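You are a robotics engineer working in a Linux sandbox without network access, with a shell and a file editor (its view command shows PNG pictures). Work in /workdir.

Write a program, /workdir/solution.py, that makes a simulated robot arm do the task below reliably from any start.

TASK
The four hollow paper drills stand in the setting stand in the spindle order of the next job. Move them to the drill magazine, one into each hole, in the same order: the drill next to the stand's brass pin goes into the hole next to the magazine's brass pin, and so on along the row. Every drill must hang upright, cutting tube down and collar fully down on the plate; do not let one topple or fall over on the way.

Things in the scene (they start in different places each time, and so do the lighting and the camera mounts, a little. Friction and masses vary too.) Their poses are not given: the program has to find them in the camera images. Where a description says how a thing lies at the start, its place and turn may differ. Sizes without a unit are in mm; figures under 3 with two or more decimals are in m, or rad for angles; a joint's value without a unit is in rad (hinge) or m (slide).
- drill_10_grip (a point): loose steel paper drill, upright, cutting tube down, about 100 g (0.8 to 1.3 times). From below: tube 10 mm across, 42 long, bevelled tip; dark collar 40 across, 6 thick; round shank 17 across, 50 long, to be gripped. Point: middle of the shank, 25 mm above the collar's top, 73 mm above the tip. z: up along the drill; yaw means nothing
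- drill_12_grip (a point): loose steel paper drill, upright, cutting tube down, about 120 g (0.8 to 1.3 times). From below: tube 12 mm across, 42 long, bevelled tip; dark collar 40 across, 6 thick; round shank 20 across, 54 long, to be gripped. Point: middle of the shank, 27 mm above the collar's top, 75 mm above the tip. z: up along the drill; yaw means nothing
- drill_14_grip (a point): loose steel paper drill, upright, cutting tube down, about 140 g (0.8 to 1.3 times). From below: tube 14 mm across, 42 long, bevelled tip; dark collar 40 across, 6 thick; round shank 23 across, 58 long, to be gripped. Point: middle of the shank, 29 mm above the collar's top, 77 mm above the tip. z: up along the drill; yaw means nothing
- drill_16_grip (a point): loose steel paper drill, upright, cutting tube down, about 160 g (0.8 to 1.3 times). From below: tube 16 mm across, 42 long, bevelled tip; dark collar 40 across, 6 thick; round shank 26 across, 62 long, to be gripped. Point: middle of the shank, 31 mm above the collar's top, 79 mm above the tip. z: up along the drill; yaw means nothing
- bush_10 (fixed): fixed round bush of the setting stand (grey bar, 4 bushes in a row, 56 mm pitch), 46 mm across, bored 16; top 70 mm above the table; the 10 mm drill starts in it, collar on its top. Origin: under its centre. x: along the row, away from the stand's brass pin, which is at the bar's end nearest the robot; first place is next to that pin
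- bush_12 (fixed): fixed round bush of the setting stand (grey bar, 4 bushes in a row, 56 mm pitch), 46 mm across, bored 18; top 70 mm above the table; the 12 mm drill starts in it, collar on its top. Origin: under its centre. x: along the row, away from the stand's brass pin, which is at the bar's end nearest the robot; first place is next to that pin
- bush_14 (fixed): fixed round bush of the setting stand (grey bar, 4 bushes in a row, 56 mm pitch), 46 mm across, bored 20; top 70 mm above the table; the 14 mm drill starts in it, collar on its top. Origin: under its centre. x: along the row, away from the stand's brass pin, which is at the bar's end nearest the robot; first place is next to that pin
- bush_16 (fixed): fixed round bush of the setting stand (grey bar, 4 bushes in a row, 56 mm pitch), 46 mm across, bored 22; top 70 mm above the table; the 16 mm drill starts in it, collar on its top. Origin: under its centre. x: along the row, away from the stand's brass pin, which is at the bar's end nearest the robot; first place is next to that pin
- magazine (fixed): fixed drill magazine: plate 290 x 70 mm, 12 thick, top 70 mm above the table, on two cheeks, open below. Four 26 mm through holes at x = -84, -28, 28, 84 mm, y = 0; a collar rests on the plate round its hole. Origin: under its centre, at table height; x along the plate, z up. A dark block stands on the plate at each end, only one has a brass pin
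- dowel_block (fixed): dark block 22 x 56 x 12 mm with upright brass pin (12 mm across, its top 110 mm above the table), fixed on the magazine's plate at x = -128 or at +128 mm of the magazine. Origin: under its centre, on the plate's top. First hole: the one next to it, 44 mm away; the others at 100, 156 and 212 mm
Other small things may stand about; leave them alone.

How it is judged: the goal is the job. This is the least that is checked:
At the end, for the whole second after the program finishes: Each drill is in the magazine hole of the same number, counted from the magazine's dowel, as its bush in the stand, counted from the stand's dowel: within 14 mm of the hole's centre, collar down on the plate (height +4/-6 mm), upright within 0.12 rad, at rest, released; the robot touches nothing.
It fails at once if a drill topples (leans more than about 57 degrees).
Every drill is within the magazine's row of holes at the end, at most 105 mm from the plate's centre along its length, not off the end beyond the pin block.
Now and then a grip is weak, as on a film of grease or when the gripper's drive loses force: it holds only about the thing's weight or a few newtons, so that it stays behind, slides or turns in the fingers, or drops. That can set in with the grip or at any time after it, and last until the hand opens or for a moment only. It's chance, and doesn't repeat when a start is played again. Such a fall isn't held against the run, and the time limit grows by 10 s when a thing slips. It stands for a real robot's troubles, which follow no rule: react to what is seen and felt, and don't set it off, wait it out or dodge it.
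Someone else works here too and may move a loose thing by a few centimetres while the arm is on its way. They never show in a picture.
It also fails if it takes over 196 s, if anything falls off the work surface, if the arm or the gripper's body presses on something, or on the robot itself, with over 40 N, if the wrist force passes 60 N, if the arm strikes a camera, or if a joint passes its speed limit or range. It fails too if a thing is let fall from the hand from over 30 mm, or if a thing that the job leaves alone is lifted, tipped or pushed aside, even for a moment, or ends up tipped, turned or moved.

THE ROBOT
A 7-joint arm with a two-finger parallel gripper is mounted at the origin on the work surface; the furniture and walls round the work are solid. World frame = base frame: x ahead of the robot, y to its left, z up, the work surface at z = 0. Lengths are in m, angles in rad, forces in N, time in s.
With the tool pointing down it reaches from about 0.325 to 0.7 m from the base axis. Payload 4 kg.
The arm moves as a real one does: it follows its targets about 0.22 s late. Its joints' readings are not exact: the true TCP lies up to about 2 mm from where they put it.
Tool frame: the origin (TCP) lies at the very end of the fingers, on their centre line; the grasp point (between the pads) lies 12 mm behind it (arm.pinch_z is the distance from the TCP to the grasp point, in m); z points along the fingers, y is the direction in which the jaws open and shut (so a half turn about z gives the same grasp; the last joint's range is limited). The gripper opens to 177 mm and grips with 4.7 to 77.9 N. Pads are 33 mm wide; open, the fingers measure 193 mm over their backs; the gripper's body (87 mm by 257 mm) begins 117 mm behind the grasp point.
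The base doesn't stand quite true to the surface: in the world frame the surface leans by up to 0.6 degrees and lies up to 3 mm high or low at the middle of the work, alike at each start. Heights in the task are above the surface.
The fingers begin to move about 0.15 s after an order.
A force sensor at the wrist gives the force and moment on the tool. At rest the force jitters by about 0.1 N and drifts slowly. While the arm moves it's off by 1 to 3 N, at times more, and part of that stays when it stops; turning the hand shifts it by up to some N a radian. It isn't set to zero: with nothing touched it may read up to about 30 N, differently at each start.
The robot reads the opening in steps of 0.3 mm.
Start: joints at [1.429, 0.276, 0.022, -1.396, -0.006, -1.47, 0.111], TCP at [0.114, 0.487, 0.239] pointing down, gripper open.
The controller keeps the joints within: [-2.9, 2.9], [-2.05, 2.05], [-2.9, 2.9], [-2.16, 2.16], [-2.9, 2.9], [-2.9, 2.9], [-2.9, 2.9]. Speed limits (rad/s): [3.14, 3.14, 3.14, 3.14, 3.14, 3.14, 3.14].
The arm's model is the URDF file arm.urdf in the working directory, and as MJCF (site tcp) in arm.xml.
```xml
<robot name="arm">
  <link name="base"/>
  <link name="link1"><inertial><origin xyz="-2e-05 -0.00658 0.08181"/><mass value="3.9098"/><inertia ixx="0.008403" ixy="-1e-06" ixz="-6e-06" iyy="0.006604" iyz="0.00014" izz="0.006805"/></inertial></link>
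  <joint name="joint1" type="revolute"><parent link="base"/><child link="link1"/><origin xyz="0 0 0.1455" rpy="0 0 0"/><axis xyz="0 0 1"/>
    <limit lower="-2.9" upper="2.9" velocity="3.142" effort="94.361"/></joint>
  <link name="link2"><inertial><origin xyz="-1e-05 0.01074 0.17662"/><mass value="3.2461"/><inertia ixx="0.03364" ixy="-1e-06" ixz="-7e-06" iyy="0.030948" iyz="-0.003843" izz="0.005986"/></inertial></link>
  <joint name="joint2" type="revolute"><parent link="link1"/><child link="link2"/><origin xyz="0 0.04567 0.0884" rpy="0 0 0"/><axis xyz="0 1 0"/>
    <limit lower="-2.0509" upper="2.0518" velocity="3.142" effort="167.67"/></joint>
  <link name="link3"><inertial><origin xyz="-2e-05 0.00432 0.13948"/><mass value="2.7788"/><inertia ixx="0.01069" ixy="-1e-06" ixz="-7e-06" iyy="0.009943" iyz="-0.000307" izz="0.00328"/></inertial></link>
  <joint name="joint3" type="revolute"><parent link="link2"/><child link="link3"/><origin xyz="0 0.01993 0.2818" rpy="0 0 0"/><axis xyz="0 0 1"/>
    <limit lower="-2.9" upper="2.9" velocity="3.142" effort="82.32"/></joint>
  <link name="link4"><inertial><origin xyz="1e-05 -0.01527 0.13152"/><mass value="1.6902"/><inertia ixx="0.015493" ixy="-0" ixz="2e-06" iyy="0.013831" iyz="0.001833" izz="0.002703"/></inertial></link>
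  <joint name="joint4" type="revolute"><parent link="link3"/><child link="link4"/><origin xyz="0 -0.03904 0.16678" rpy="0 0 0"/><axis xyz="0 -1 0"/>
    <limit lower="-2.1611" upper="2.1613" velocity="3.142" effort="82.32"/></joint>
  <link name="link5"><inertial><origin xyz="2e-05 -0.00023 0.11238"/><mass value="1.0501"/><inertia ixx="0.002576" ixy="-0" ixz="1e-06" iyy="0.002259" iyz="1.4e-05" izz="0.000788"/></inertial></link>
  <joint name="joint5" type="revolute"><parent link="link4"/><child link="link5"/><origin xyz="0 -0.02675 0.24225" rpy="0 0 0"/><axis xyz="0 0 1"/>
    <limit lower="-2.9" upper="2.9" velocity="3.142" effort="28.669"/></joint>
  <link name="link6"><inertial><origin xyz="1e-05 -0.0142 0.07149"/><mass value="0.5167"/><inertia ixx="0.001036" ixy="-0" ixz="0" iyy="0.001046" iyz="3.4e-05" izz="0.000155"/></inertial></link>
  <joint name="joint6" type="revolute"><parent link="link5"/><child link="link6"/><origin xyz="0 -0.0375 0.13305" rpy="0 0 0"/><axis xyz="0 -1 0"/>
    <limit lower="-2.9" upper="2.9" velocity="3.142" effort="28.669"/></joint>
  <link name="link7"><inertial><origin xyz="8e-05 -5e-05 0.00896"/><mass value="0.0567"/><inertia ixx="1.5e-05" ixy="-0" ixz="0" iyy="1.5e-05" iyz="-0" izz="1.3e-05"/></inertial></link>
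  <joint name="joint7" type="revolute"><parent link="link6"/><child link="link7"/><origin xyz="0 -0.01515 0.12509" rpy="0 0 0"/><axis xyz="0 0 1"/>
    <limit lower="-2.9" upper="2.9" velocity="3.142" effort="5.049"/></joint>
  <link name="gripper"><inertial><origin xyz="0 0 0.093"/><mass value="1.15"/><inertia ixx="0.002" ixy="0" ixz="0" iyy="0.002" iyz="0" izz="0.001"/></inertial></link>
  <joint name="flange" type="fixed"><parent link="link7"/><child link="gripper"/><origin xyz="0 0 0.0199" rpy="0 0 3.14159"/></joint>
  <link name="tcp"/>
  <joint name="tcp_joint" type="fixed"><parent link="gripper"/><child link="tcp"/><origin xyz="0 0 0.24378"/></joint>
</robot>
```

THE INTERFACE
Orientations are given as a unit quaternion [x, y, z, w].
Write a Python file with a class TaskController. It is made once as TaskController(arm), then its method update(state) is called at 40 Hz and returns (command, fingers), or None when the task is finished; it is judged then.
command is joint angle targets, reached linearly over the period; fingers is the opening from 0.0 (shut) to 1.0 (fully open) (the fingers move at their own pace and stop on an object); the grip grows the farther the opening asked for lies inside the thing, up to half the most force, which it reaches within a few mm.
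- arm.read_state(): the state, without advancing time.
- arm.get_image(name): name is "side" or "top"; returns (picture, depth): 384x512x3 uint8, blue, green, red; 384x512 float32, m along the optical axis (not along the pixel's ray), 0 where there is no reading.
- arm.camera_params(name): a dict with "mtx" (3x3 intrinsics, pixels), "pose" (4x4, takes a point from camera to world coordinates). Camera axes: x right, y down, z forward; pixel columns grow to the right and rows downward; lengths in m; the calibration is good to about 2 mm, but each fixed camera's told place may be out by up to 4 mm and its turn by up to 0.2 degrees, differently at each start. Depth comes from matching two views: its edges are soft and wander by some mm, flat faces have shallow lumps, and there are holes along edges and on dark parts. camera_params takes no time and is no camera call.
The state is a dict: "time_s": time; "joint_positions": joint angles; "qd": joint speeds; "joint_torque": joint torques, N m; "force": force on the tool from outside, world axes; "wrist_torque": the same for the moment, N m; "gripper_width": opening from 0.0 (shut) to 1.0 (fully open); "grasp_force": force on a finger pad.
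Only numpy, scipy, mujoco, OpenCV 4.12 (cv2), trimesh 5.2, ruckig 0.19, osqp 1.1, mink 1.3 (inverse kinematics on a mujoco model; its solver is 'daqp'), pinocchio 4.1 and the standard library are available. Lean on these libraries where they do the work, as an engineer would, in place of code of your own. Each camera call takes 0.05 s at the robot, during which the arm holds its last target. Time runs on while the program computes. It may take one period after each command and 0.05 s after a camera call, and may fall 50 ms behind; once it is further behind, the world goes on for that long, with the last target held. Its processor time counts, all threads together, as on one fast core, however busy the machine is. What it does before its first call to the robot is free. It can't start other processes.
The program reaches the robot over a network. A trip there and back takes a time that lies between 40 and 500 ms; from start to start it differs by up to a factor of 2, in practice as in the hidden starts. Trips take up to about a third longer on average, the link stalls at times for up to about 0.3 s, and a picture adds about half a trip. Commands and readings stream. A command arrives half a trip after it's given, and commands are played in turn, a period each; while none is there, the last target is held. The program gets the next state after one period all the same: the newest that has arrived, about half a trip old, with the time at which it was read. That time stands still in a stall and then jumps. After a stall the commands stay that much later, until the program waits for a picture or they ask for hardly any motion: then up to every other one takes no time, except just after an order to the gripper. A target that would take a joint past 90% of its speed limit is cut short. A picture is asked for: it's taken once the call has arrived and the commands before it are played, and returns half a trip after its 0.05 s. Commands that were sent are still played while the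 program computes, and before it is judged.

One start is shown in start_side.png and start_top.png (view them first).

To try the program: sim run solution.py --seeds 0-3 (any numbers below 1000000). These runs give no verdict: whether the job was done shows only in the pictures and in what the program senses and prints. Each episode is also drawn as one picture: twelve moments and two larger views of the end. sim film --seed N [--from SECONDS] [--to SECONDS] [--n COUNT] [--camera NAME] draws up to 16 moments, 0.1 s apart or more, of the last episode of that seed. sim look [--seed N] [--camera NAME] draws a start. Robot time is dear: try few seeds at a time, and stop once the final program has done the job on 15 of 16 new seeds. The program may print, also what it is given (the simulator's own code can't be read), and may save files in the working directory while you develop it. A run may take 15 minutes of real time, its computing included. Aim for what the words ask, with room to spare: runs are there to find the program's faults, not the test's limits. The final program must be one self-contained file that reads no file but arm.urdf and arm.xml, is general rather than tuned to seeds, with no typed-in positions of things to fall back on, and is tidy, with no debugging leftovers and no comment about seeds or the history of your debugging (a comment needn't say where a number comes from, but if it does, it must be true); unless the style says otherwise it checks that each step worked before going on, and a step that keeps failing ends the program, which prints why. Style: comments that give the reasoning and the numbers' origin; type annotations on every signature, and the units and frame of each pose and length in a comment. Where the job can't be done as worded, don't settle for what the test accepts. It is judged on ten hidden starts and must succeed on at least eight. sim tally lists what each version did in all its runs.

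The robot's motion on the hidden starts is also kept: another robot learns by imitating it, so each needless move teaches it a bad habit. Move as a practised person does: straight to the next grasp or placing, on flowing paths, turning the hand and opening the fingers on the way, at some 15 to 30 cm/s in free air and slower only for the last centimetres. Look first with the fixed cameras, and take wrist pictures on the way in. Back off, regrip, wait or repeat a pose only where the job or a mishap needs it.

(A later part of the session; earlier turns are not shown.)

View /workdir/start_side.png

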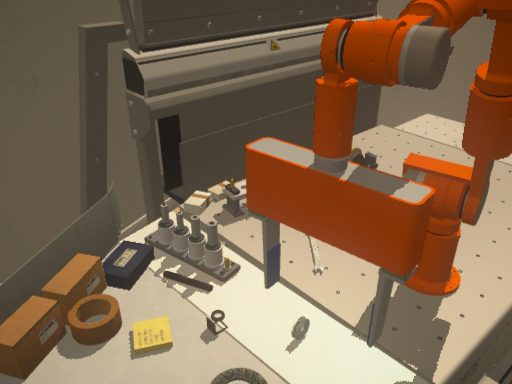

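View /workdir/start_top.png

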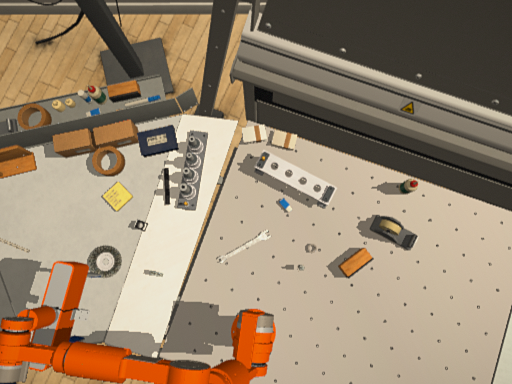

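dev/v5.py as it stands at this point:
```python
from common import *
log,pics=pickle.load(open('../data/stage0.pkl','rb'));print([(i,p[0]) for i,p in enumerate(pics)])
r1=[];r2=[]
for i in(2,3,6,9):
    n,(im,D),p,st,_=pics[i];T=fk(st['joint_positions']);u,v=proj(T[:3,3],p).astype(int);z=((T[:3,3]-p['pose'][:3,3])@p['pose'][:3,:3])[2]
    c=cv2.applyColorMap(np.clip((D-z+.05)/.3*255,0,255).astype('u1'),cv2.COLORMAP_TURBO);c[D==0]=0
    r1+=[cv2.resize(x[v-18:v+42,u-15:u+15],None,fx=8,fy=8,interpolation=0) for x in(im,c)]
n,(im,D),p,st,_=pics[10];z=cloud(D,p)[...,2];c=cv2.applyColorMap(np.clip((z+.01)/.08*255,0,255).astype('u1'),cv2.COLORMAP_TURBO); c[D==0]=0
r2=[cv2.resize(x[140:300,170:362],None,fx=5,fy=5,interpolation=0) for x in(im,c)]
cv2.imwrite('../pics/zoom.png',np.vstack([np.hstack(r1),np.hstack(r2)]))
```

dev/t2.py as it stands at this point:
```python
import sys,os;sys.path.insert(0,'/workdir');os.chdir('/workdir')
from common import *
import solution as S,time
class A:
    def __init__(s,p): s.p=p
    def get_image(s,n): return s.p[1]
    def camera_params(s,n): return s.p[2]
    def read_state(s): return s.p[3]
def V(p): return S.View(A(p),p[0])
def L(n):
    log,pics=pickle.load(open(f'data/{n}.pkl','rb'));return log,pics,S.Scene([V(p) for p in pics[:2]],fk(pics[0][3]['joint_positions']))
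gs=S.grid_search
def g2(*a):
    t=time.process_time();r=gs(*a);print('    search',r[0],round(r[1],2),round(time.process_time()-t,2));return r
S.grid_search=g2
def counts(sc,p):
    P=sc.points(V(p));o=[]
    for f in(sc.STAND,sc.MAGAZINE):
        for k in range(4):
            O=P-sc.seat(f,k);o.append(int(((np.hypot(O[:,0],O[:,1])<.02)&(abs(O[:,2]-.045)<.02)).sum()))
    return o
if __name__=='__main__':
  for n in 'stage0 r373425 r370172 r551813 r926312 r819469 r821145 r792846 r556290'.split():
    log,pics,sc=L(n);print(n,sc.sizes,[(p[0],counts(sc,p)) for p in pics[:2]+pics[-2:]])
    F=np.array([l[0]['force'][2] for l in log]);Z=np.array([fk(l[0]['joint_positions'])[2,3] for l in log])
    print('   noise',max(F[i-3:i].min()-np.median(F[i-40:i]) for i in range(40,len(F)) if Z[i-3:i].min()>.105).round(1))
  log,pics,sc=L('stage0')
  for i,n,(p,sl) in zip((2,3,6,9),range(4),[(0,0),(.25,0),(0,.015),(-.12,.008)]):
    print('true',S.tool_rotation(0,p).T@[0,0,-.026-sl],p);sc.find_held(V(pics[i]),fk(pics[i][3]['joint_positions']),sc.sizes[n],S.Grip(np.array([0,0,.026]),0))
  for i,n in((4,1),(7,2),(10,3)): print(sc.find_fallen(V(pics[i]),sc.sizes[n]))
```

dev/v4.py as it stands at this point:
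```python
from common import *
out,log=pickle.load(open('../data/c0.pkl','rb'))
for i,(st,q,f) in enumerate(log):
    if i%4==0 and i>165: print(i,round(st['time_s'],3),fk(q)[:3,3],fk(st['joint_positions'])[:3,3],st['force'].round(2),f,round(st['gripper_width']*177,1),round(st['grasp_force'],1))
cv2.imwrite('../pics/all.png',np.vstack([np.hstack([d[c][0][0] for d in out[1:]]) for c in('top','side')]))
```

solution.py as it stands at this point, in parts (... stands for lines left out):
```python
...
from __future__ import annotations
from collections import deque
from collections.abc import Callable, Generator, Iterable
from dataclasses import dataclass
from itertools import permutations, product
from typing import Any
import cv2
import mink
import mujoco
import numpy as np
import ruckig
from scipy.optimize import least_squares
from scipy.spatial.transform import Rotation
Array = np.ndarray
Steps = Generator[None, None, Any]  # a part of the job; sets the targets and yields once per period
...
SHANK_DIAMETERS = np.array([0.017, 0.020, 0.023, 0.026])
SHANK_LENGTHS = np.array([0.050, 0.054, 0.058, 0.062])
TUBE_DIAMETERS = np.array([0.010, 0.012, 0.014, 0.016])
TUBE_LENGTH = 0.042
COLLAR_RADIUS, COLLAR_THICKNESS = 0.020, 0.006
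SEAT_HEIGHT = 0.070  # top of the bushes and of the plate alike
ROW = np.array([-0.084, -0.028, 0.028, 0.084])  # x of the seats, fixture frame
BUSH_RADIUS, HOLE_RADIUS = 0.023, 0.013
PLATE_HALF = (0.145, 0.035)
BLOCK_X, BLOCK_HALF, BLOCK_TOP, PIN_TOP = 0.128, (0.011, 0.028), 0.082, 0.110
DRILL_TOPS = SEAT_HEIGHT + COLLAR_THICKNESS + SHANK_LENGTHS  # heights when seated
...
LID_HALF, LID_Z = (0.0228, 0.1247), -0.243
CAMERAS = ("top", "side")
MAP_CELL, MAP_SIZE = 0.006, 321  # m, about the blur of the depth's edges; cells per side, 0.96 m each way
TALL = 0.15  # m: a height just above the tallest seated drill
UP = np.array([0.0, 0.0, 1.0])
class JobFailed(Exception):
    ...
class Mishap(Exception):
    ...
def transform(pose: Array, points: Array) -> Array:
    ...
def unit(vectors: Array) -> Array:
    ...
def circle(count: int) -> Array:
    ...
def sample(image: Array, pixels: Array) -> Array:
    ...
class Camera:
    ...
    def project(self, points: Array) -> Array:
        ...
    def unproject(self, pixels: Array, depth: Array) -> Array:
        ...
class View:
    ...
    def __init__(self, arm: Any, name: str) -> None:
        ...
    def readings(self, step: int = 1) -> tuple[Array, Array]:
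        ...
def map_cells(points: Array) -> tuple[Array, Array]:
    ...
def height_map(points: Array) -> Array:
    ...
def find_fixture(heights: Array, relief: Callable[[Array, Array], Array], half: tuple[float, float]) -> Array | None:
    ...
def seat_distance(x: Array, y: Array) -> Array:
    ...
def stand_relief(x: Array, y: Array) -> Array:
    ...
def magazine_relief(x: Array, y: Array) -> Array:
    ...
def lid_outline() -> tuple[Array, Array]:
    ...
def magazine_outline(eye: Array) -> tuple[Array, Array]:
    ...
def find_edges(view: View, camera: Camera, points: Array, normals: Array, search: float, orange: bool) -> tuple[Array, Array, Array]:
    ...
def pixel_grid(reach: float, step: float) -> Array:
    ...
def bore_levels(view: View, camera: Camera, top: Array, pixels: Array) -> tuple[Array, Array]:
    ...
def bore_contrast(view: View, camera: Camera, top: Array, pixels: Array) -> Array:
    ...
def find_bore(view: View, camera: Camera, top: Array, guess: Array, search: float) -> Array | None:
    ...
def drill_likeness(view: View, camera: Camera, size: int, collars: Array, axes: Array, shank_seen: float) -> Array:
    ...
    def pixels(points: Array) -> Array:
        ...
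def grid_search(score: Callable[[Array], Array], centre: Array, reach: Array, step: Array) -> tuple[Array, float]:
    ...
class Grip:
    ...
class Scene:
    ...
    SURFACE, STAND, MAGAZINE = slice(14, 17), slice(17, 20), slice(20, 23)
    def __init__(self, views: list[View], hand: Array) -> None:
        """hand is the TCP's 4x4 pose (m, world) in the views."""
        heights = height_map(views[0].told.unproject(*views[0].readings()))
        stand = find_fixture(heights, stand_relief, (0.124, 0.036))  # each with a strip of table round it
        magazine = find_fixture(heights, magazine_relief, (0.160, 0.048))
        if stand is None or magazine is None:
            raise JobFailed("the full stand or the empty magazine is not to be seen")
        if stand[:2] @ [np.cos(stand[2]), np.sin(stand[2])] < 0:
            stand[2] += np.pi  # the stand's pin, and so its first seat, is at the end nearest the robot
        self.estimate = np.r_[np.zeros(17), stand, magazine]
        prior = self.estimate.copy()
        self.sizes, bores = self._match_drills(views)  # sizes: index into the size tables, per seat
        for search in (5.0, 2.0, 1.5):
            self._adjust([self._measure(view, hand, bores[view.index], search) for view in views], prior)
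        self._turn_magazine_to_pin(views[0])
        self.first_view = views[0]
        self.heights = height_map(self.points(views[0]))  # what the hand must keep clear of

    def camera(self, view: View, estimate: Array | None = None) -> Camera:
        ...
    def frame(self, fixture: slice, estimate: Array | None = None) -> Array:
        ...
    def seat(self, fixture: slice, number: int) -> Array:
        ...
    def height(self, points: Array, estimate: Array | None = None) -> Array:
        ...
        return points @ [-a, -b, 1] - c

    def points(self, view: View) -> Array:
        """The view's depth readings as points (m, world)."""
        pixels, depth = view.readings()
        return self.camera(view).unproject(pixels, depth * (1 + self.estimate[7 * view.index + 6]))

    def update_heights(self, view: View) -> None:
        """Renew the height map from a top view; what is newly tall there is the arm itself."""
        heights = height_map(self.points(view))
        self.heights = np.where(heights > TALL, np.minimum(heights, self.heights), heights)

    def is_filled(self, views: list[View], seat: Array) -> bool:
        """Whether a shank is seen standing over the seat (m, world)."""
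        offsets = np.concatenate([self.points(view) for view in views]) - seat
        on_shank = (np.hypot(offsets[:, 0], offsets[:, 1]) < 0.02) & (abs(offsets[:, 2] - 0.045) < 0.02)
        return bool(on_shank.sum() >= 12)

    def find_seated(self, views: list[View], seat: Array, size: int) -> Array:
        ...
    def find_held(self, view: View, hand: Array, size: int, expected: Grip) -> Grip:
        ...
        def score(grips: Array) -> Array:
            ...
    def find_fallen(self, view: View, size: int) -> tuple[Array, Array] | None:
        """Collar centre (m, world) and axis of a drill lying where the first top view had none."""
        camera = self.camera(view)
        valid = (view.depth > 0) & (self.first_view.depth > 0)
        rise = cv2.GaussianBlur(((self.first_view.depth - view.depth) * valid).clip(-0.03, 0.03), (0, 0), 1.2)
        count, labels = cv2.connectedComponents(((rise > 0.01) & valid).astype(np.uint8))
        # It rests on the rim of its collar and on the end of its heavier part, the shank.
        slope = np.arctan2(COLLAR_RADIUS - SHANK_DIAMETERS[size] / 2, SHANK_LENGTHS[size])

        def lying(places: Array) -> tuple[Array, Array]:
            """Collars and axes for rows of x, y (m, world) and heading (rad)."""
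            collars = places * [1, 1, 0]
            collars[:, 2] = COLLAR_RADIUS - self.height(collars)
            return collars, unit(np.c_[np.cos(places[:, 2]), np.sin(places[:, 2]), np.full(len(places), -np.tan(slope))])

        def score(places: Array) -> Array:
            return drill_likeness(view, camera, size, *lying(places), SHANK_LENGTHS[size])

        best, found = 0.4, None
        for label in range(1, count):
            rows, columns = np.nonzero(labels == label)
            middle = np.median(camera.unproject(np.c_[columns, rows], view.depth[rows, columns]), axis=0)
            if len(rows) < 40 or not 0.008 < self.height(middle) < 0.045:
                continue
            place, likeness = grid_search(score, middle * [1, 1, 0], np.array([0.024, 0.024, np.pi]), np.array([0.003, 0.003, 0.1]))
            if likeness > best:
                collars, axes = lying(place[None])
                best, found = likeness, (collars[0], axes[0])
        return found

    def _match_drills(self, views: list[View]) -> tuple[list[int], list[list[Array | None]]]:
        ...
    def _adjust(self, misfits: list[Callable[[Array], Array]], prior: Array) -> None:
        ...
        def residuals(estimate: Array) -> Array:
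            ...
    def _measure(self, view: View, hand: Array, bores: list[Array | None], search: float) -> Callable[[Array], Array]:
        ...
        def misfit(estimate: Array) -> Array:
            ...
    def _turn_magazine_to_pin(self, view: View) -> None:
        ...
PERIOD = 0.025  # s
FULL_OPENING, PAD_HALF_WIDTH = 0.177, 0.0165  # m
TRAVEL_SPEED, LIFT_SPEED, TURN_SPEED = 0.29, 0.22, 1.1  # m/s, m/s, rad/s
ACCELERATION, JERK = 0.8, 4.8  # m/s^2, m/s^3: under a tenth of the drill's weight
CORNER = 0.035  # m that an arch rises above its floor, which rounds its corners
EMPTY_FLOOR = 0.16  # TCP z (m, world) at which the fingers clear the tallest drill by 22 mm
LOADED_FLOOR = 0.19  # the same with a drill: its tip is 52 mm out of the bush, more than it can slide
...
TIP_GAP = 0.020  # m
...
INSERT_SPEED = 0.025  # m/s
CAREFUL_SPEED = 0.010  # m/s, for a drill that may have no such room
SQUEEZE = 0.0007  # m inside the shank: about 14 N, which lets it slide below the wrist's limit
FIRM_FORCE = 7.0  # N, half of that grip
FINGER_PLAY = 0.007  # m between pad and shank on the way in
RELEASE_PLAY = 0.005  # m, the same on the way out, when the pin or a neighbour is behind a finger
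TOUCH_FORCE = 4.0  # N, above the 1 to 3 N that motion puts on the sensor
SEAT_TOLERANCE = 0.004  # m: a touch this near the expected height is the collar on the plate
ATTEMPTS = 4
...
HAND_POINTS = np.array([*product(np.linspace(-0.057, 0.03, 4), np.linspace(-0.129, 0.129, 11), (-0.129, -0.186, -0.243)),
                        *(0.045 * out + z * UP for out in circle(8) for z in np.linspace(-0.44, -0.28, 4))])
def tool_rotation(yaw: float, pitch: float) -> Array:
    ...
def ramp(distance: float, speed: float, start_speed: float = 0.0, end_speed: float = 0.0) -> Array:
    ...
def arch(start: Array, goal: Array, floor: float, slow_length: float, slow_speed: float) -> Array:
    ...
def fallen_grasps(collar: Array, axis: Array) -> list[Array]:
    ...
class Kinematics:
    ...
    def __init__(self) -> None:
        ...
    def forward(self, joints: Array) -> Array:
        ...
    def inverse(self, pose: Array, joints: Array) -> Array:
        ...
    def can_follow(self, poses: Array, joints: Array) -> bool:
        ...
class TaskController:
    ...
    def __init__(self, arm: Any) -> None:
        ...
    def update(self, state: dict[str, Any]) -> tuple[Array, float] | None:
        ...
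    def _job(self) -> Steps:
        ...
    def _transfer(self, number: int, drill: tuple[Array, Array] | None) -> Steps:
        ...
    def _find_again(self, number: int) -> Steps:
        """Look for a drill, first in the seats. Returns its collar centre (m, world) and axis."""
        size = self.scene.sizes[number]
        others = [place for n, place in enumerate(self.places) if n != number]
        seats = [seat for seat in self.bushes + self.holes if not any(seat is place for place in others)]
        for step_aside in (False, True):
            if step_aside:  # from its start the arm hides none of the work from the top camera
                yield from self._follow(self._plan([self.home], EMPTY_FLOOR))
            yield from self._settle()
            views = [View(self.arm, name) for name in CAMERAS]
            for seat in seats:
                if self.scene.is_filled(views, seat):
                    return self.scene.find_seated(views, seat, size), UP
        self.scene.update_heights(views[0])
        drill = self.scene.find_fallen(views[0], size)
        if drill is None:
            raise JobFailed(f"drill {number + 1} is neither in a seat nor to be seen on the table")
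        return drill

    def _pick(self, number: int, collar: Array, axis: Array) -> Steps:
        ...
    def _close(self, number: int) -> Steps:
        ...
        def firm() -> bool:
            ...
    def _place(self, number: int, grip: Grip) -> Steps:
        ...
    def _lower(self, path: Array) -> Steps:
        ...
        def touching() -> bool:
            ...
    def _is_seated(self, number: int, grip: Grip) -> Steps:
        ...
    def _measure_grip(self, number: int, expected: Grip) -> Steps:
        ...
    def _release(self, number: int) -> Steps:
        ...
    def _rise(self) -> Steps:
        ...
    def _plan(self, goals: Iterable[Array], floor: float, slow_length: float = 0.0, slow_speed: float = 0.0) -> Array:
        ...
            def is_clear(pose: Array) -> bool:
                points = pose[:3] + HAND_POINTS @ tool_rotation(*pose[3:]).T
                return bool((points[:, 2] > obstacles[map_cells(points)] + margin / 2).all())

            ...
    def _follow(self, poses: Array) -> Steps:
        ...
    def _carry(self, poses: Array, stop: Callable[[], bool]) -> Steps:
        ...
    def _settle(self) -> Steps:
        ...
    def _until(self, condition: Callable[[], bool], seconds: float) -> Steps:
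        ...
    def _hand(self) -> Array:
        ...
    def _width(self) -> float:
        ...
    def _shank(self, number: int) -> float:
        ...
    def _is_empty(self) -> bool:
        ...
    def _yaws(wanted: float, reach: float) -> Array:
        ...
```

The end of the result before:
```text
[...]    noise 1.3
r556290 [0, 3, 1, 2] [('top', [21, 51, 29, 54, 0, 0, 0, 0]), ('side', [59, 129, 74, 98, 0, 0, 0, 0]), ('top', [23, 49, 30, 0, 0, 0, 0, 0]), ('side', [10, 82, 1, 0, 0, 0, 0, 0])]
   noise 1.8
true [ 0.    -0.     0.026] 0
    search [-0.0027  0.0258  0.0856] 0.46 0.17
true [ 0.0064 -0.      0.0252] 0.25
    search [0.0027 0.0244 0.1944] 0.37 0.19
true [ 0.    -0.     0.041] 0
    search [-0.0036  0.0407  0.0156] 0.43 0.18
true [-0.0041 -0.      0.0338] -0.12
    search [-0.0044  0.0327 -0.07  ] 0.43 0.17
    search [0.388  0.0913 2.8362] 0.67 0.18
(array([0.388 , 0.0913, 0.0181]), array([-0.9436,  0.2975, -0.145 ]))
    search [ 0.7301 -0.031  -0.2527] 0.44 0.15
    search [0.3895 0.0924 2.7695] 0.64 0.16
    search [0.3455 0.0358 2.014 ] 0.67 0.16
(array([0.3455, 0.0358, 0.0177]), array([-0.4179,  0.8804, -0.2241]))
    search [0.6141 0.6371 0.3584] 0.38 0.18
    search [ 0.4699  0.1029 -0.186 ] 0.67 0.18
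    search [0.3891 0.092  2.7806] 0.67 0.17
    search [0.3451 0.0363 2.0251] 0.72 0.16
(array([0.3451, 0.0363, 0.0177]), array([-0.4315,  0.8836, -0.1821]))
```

```bash
cd /workdir; sed -i 's/on_shank.sum() >= 12)/on_shank.sum() >= 7)  # an empty seat shows up to 2 stray points, a shank 10 or more/; s/best, found = 0.4, None/best, found = 0.5, None  # a drill scores about 0.65, other edges up to 0.45/' solution.py; cd dev; cat > mock.py <<'E'
from t2 import *
log,pics=pickle.load(open('data/stage0.pkl','rb'))
F=np.array([l[0]['force'][2] for l in log])
print([(round(log[i][0]['time_s'],2),fk(log[i][0]['joint_positions'])[:3,3]) for i in range(40,len(F)) if F[i-3:i].min()-np.median(F[i-40:i])>3 and log[i][0]['time_s']>13])
class M:
    def __init__(s,n): s.pics=pickle.load(open(f'data/{n}.pkl','rb'))[1];s.k=0
    def read_state(s): return s.pics[0][3]
    def get_image(s,n): s.k+=1;return s.pics[(0 if s.k<3 else -2)+(n=='side')][1]
    def camera_params(s,n): return s.pics[n=='side'][2]
for n in 'r373425 r370172 r792846'.split():
    a=M(n);c=S.TaskController(a);st=dict(a.read_state());Q=[(st['joint_positions'],1.)]*22;ts=[];held=None
    while True:
        t=time.process_time();r=c.update(st);ts.append(time.process_time()-t)
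        if r is None or a.k>3: break
        Q.append(r);q,f=Q[-22];p=fk(q)[:3,3];w=f*.177;g=0;Fz=0
        for k in range(4):
            if np.linalg.norm(p-c.bushes[k])<.03 and w<c._shank(k): held=k
        if held is not None:
            if w>c._shank(held): held=None
            else: g=14;w=c._shank(held)-.0004;Fz=max(0,c.holes[held][2]+.026-p[2])*5000*(p[1]<.1)
        st=dict(time_s=st['time_s']+.025,joint_positions=q,gripper_width=w/.177,grasp_force=g,force=np.array([0,0,Fz]))
    print(n,st['time_s'],np.sort(ts)[-10:].round(2),np.median(ts),abs(np.diff([q for q,_ in Q],axis=0)).max()*40)
# coverage of fallen poses
a=M('stage0');c=S.TaskController(a);c.update(a.read_state());q0=a.read_state()['joint_positions']
def go(p):
    for _ in c._follow(p[::-1][::3][::-1]): pass
for xy in((.38,.05),(.5,.03),(.6,.02),(.38,-.2)):
    o=[]
    for h in range(-180,180,30):
        c.pose,c.joints=c.home,q0;ax=S.unit(np.array([np.cos(np.radians(h)),np.sin(np.radians(h)),-.17]));col=np.r_[xy,.018];t=time.process_time();s='G'
        try:
            go(c._plan(S.fallen_grasps(col,ax),.16,.01,.06));lean=c.pose[4];s='L';T=fk(c.joints);al=ax@T[:3,:3];g=S.Grip(S.transform(np.linalg.inv(T),col),np.arctan2(-al[0],-al[2]))
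            go(c._plan([np.r_[.47,0,.19,.5,0]],.19));s='P'
            go(c._plan([np.r_[c.holes[1]-S.tool_rotation(y,g.pitch)@g.collar,y,g.pitch] for y in c._yaws(-.3,np.pi)],.19,.049,.01));s=f'{np.degrees(lean):.0f}/{c.pose[3]:.1f}'
        except S.JobFailed: pass
        o.append(f'{h}:{s}({time.process_time()-t:.1f})')
    print(xy,*o)
E
OMP_NUM_THREADS=1 python mock.py
```

```text
[(16.88, array([0.4088, 0.2704, 0.0955])), (16.91, array([0.4088, 0.2703, 0.0955])), (16.93, array([0.4088, 0.2703, 0.0955])), (16.94, array([0.4088, 0.2703, 0.0955])), (16.98, array([0.4088, 0.2703, 0.0955])), (17.01, array([0.4088, 0.2703, 0.0955])), (17.03, array([0.4088, 0.2703, 0.0955])), (17.06, array([0.4087, 0.2703, 0.0955])), (29.06, array([0.4591, 0.2467, 0.1106])), (29.07, array([0.4592, 0.2466, 0.1106])), (29.1, array([0.4592, 0.2467, 0.1106])), (29.12, array([0.4592, 0.2467, 0.1106])), (29.14, array([0.4592, 0.2467, 0.1106])), (29.17, array([0.4592, 0.2466, 0.1106])), (29.21, array([0.4592, 0.2467, 0.1106])), (29.23, array([0.4592, 0.2466, 0.1106])), (29.25, array([0.4592, 0.2466, 0.1106])), (40.64, array([0.5102, 0.2217, 0.1037])), (40.77, array([0.5102, 0.2218, 0.1037]))]
Stopped: the hand has no clear way, within reach, to where it is needed.
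r373425 0.425 [0.84] 0.8384231459999999 0.0
Stopped: the hand has no clear way, within reach, to where it is needed.
r370172 0.4417 [0.7] 0.704351127 0.0
Stopped: the hand has no clear way, within reach, to where it is needed.
r792846 0.3417 [0.73] 0.729665298 0.0
Stopped: the hand has no clear way, within reach, to where it is needed.
(0.38, 0.05) -180:G(0.0) -150:G(0.0) -120:G(0.0) -90:G(0.0) -60:G(0.0) -30:G(0.0) 0:G(0.0) 30:G(0.0) 60:G(0.0) 90:G(0.0) 120:G(0.0) 150:G(0.0)
(0.5, 0.03) -180:G(0.0) -150:G(0.0) -120:G(0.0) -90:G(0.0) -60:G(0.0) -30:G(0.0) 0:G(0.0) 30:G(0.0) 60:G(0.0) 90:G(0.0) 120:G(0.0) 150:G(0.0)
(0.6, 0.02) -180:G(0.0) -150:G(0.0) -120:G(0.0) -90:G(0.0) -60:G(0.0) -30:G(0.0) 0:G(0.0) 30:G(0.0) 60:G(0.0) 90:G(0.0) 120:G(0.0) 150:G(0.0)
(0.38, -0.2) -180:G(0.0) -150:G(0.0) -120:G(0.0) -90:G(0.0) -60:G(0.0) -30:G(0.0) 0:G(0.0) 30:G(0.0) 60:G(0.0) 90:G(0.0) 120:G(0.0) 150:G(0.0)
```

```bash
cd /workdir; python - <<'E'
s=open('solution.py').read()
def rep(a,b,new):
    global s
    i=s.index(a);j=s.index(b,i);s=s[:i]+new+s[j:]
rep('    def update_heights','    def is_filled','''    def map_obstacles(self, view: View, hand: Array) -> None:
        """Make the height map, less the arm, from a top view; hand is the TCP's 4x4 pose (m, world)."""
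        points = self.points(view)
        tall = np.zeros(view.depth.shape, np.uint8)
        tall[view.depth != 0] = points[:, 2] > TALL
        # Widening the patches joins them across the depth's holes, and to the stray points at their edges.
        patch = (cv2.connectedComponents(cv2.dilate(tall, np.ones((5, 5))))[1] * tall)[view.depth != 0]
        # The arm is whatever tall patch reaches the line from the base to the hand.
        reach = hand[:2, 3]
        nearest = np.outer((points[:, :2] @ reach / (reach @ reach)).clip(0, 1), reach)
        arm = np.unique(patch[(np.linalg.norm(points[:, :2] - nearest, axis=1) < 0.12) & (patch > 0)])
        self.heights = height_map(points[~np.isin(patch, arm)])

''')
s=s.replace("self.heights = height_map(self.points(views[0]))  # what the hand must keep clear of","self.map_obstacles(views[0], hand)").replace("self.scene.update_heights(views[0])","self.scene.map_obstacles(views[0], self._hand())")
s=s.replace("                return bool((points[:, 2] > obstacles[map_cells(points)] + margin / 2).all())","                off_base = np.hypot(points[:, 0], points[:, 1]) > 0.2  # m: the arm's own column and shoulder\n                return bool((off_base & (points[:, 2] > obstacles[map_cells(points)] + margin / 2)).all())")
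open('solution.py','w').write(s)
E
cd dev; OMP_NUM_THREADS=1 python mock.py | tail -n +2
```

```text
All four drills hang in the magazine.
r373425 38.674999999998875 [0.   0.01 0.02 0.02 0.02 0.02 0.02 0.03 0.1  0.84] 0.00036735400000020846 0.7214678919177481
r370172 38.41669999999889 [0.   0.02 0.02 0.02 0.02 0.02 0.03 0.03 0.31 0.78] 0.00039963850000024337 0.7618871601900024
r792846 42.016699999998686 [0.   0.02 0.02 0.02 0.02 0.02 0.03 0.03 0.38 0.77] 0.0004014285000004669 0.9153418557714499
(0.38, 0.05) -180:G(0.0) -150:G(0.0) -120:G(0.0) -90:35/0.3(0.2) -60:45/0.1(0.2) -30:35/0.3(0.2) 0:P(0.1) 30:P(0.1) 60:P(0.1) 90:P(0.1) 120:G(0.1) 150:G(0.0)
(0.5, 0.03) -180:G(0.2) -150:P(0.3) -120:P(0.1) -90:P(0.1) -60:P(0.1) -30:P(0.1) 0:P(0.1) 30:45/0.1(0.2) 60:P(0.1) 90:35/0.3(0.2) 120:P(0.1) 150:P(0.2)
(0.6, 0.02) -180:-25/1.3(0.3) -150:P(0.2) -120:35/0.3(0.2) -90:G(0.0) -60:G(0.0) -30:G(0.0) 0:G(0.0) 30:G(0.0) 60:L(0.0) 90:35/0.3(0.2) 120:45/0.1(0.2) 150:P(0.2)
(0.38, -0.2) -180:G(0.0) -150:G(0.0) -120:G(0.0) -90:35/0.3(0.2) -60:35/0.3(0.2) -30:P(0.1) 0:P(0.1) 30:35/0.3(0.2) 60:35/0.3(0.2) 90:G(0.0) 120:G(0.0) 150:G(0.0)
```

```bash
cd /workdir/dev; cat > t3.py <<'E'
exec(open('mock.py').read().split("for n in 'r3")[0].replace('print([','(['))
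out=pickle.load(open('data/c0.pkl','rb'))[0]
for d,n in((out[0],'top'),(out[1],'side'),(out[2],'side')):
    T=fk(d['state']['joint_positions']);D=d[n][0][1];Q=(cloud(D,d[n+'_p'])[D>0]-T[:3,3])@T[:3,:3];m=(Q[:,0]<-.04)&(Q[:,0]>-.1)&(abs(Q[:,1])<.06)&(abs(Q[:,2]+.16)<.07);print(np.percentile(Q[m],[2,50,98],axis=0).T)
a=M('stage0');c=S.TaskController(a);c.update(a.read_state());q0=a.read_state()['joint_positions'];K=c.kinematics
for _ in c._follow(c._plan([np.r_[.47,0,.19,.5,0]],.19)): pass
for p in(.96,-.96,1.3):
  for y in np.arange(-3.2,3.2,.4):
    g=np.r_[c.holes[1]+[0,0,.03],y,p];q=c.joints;e=v=0
    for x in S.arch(c.pose,g,.19,0,0)[::5]:
        q2=K.inverse(x,q);v=max(v,abs(q2-q).max()*8);q=q2;e=max(e,np.linalg.norm(K.forward(q)[:3,3]-x[:3]))
    P=g[:3]+S.HAND_POINTS@S.tool_rotation(y,p).T
    print(p,round(y,1),round(e*1000,1),round(v,1),q.round(2),(P[:,2]-cv2.dilate(c.scene.heights,np.ones((7,7)))[S.map_cells(P)]).min().round(3))
E
python t3.py
```

```text
[[-0.0529 -0.0467 -0.0402]
 [-0.01    0.0033  0.0098]
 [-0.1656 -0.1523 -0.1227]]
[[-0.0563 -0.0482 -0.0407]
 [-0.0129 -0.0054  0.0134]
 [-0.1532 -0.1457 -0.1282]]
[[-0.0565 -0.0488 -0.0405]
 [-0.0134 -0.0038  0.0139]
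 [-0.1489 -0.1434 -0.126 ]]
0.96 -3.2 9.5 1.0 [-0.66  0.41 -0.36 -2.12  1.7  -0.83  0.84] 0.124
0.96 -2.8 0.0 0.9 [-1.04  0.5  -0.   -1.9   1.24 -1.02  0.9 ] 0.093
0.96 -2.4 0.0 0.8 [-1.01  0.69 -0.   -1.53  0.97 -1.34  0.94] 0.046
0.96 -2.0 0.0 0.8 [-0.93  0.9  -0.   -1.11  0.81 -1.69  0.92] 0.04
0.96 -1.6 0.1 1.1 [-0.82  1.14  0.   -0.61  0.71 -2.06  0.9 ] -0.261
0.96 -1.2 503.3 16.4 [-0.71  1.75 -0.    0.75  1.01 -2.84  1.27] -0.381
0.96 -0.8 540.9 21.7 [-0.97  1.37 -1.56  0.59  2.82 -2.41  1.49] -0.504
0.96 -0.4 450.2 17.2 [-0.4   1.54  0.03  0.14 -0.04 -2.7  -0.02] -0.505
0.96 -0.0 123.7 10.3 [-0.25  1.76  0.04  0.59 -0.55 -2.84 -0.63] -0.457
0.96 0.4 3.7 2.4 [-0.13  1.32  0.   -0.39 -0.56 -2.24 -0.69] -0.426
0.96 0.8 0.0 1.0 [-0.01  1.02 -0.   -1.05 -0.65 -1.8  -0.71] -0.258
0.96 1.2 0.0 1.0 [ 0.09  0.79 -0.   -1.54 -0.83 -1.44 -0.71] -0.105
0.96 1.6 0.0 1.2 [ 0.13  0.59 -0.   -1.97 -1.13 -1.12 -0.65] 0.063
0.96 2.0 24.2 1.5 [ 0.77  0.85 -0.95 -2.12 -1.1  -0.27 -0.81] 0.059
0.96 2.4 79.1 13.7 [ 0.69  0.74 -0.95 -2.12  0.56  0.16 -2.86] 0.093
0.96 2.8 93.8 5.3 [ 0.11  0.35 -0.48 -2.12 -0.15  0.13 -2.86] 0.124
-0.96 -3.2 112.3 7.3 [-0.29  1.43  0.37 -0.05 -0.58 -2.57  2.84] -0.483
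-0.96 -2.8 140.5 10.5 [-0.15  1.49  0.   -0.04 -0.62 -2.41  2.35] -0.508
-0.96 -2.4 0.0 1.7 [-0.02  1.05 -0.   -0.97 -0.63 -1.85  2.44] -0.323
-0.96 -2.0 0.0 1.9 [ 0.08  0.82 -0.   -1.47 -0.8  -1.49  2.42] -0.206
-0.96 -1.6 0.1 2.2 [ 0.13  0.62  0.   -1.91 -1.07 -1.17  2.47] 0.037
-0.96 -1.2 15.9 2.8 [ 0.65  0.71 -0.74 -2.12 -1.22 -0.49  2.43] 0.037
-0.96 -0.8 252.0 19.7 [ 0.56  0.54 -0.79 -2.12  1.25  0.27 -0.53] 0.075
-0.96 -0.4 32.0 4.3 [ 0.15  0.6  -1.06 -2.12  2.06 -0.74 -1.98] 0.113
-0.96 -0.0 5.2 2.1 [-0.84  0.39 -0.18 -2.12  1.62 -0.82 -2.32] 0.113
-0.96 0.4 0.1 1.9 [-1.04  0.52 -0.   -1.85  1.19 -1.06 -2.23] 0.064
-0.96 0.8 0.1 2.2 [-1.01  0.72 -0.   -1.47  0.94 -1.39 -2.21] 0.02
-0.96 1.2 0.1 2.6 [-0.92  0.93  0.   -1.04  0.79 -1.74 -2.22] -0.025
-0.96 1.6 0.2 2.8 [-0.81  1.19  0.   -0.52  0.7  -2.13 -2.24] -0.298
-0.96 2.0 212.3 15.3 [-0.65  0.88 -0.02 -1.26  0.24 -1.87 -2.84] -0.48
-0.96 2.4 139.6 5.5 [-0.57  1.54 -0.63  0.15  0.82 -2.61 -2.83] -0.515
-0.96 2.8 73.3 6.5 [-0.59  1.61 -1.08  0.43  1.32 -2.64 -2.86] -0.499
1.3 -3.2 27.3 1.8 [-0.5   1.07 -0.9  -2.12  2.18 -1.85  0.56] 0.075
1.3 -2.8 0.0 0.9 [-1.2   0.76 -0.   -1.92  1.48 -1.32  0.48] 0.02
1.3 -2.4 0.0 0.9 [-1.13  0.91 -0.   -1.48  1.17 -1.57  0.71] -0.001
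1.3 -2.0 0.1 1.0 [-1.02  1.12 -0.   -0.97  1.01 -1.9   0.87] 0.009
1.3 -1.6 91.0 10.2 [-0.92  1.76 -0.    0.47  1.49 -2.48  1.68] -0.312
1.3 -1.2 400.4 31.8 [-0.81  1.61 -0.79  0.16  2.7  -2.86  1.91] -0.563
1.3 -0.8 530.3 25.8 [ 2.65 -1.5  -2.18  0.11  0.13 -2.81  1.26] -0.639
1.3 -0.4 507.6 17.2 [-0.28  0.74 -0.2  -2.   -0.44 -1.7  -0.69] -0.624
1.3 -0.0 568.7 29.5 [-0.61  1.45  1.12 -0.65 -1.08 -2.86  0.09] -0.595
1.3 0.4 188.9 12.6 [-0.12  1.78  0.01  0.25 -1.07 -2.63 -1.12] -0.583
1.3 0.8 0.0 1.1 [ 0.04  1.26 -0.   -0.88 -0.84 -2.03 -0.71] -0.368
1.3 1.2 0.0 1.0 [ 0.16  1.01 -0.   -1.48 -0.99 -1.66 -0.56] -0.219
1.3 1.6 0.0 1.3 [ 0.23  0.83 -0.   -1.98 -1.29 -1.38 -0.34] 0.016
1.3 2.0 65.3 11.9 [ 1.03  1.67 -1.18 -2.12  0.35  0.01 -1.63] 0.016
1.3 2.4 106.4 6.3 [ 0.77  1.33 -1.2  -2.12 -2.86 -0.42  1.08] 0.09
1.3 2.8 128.5 9.8 [ 1.42 -1.48 -1.71 -2.12 -2.86 -0.59 -1.67] 0.079
```

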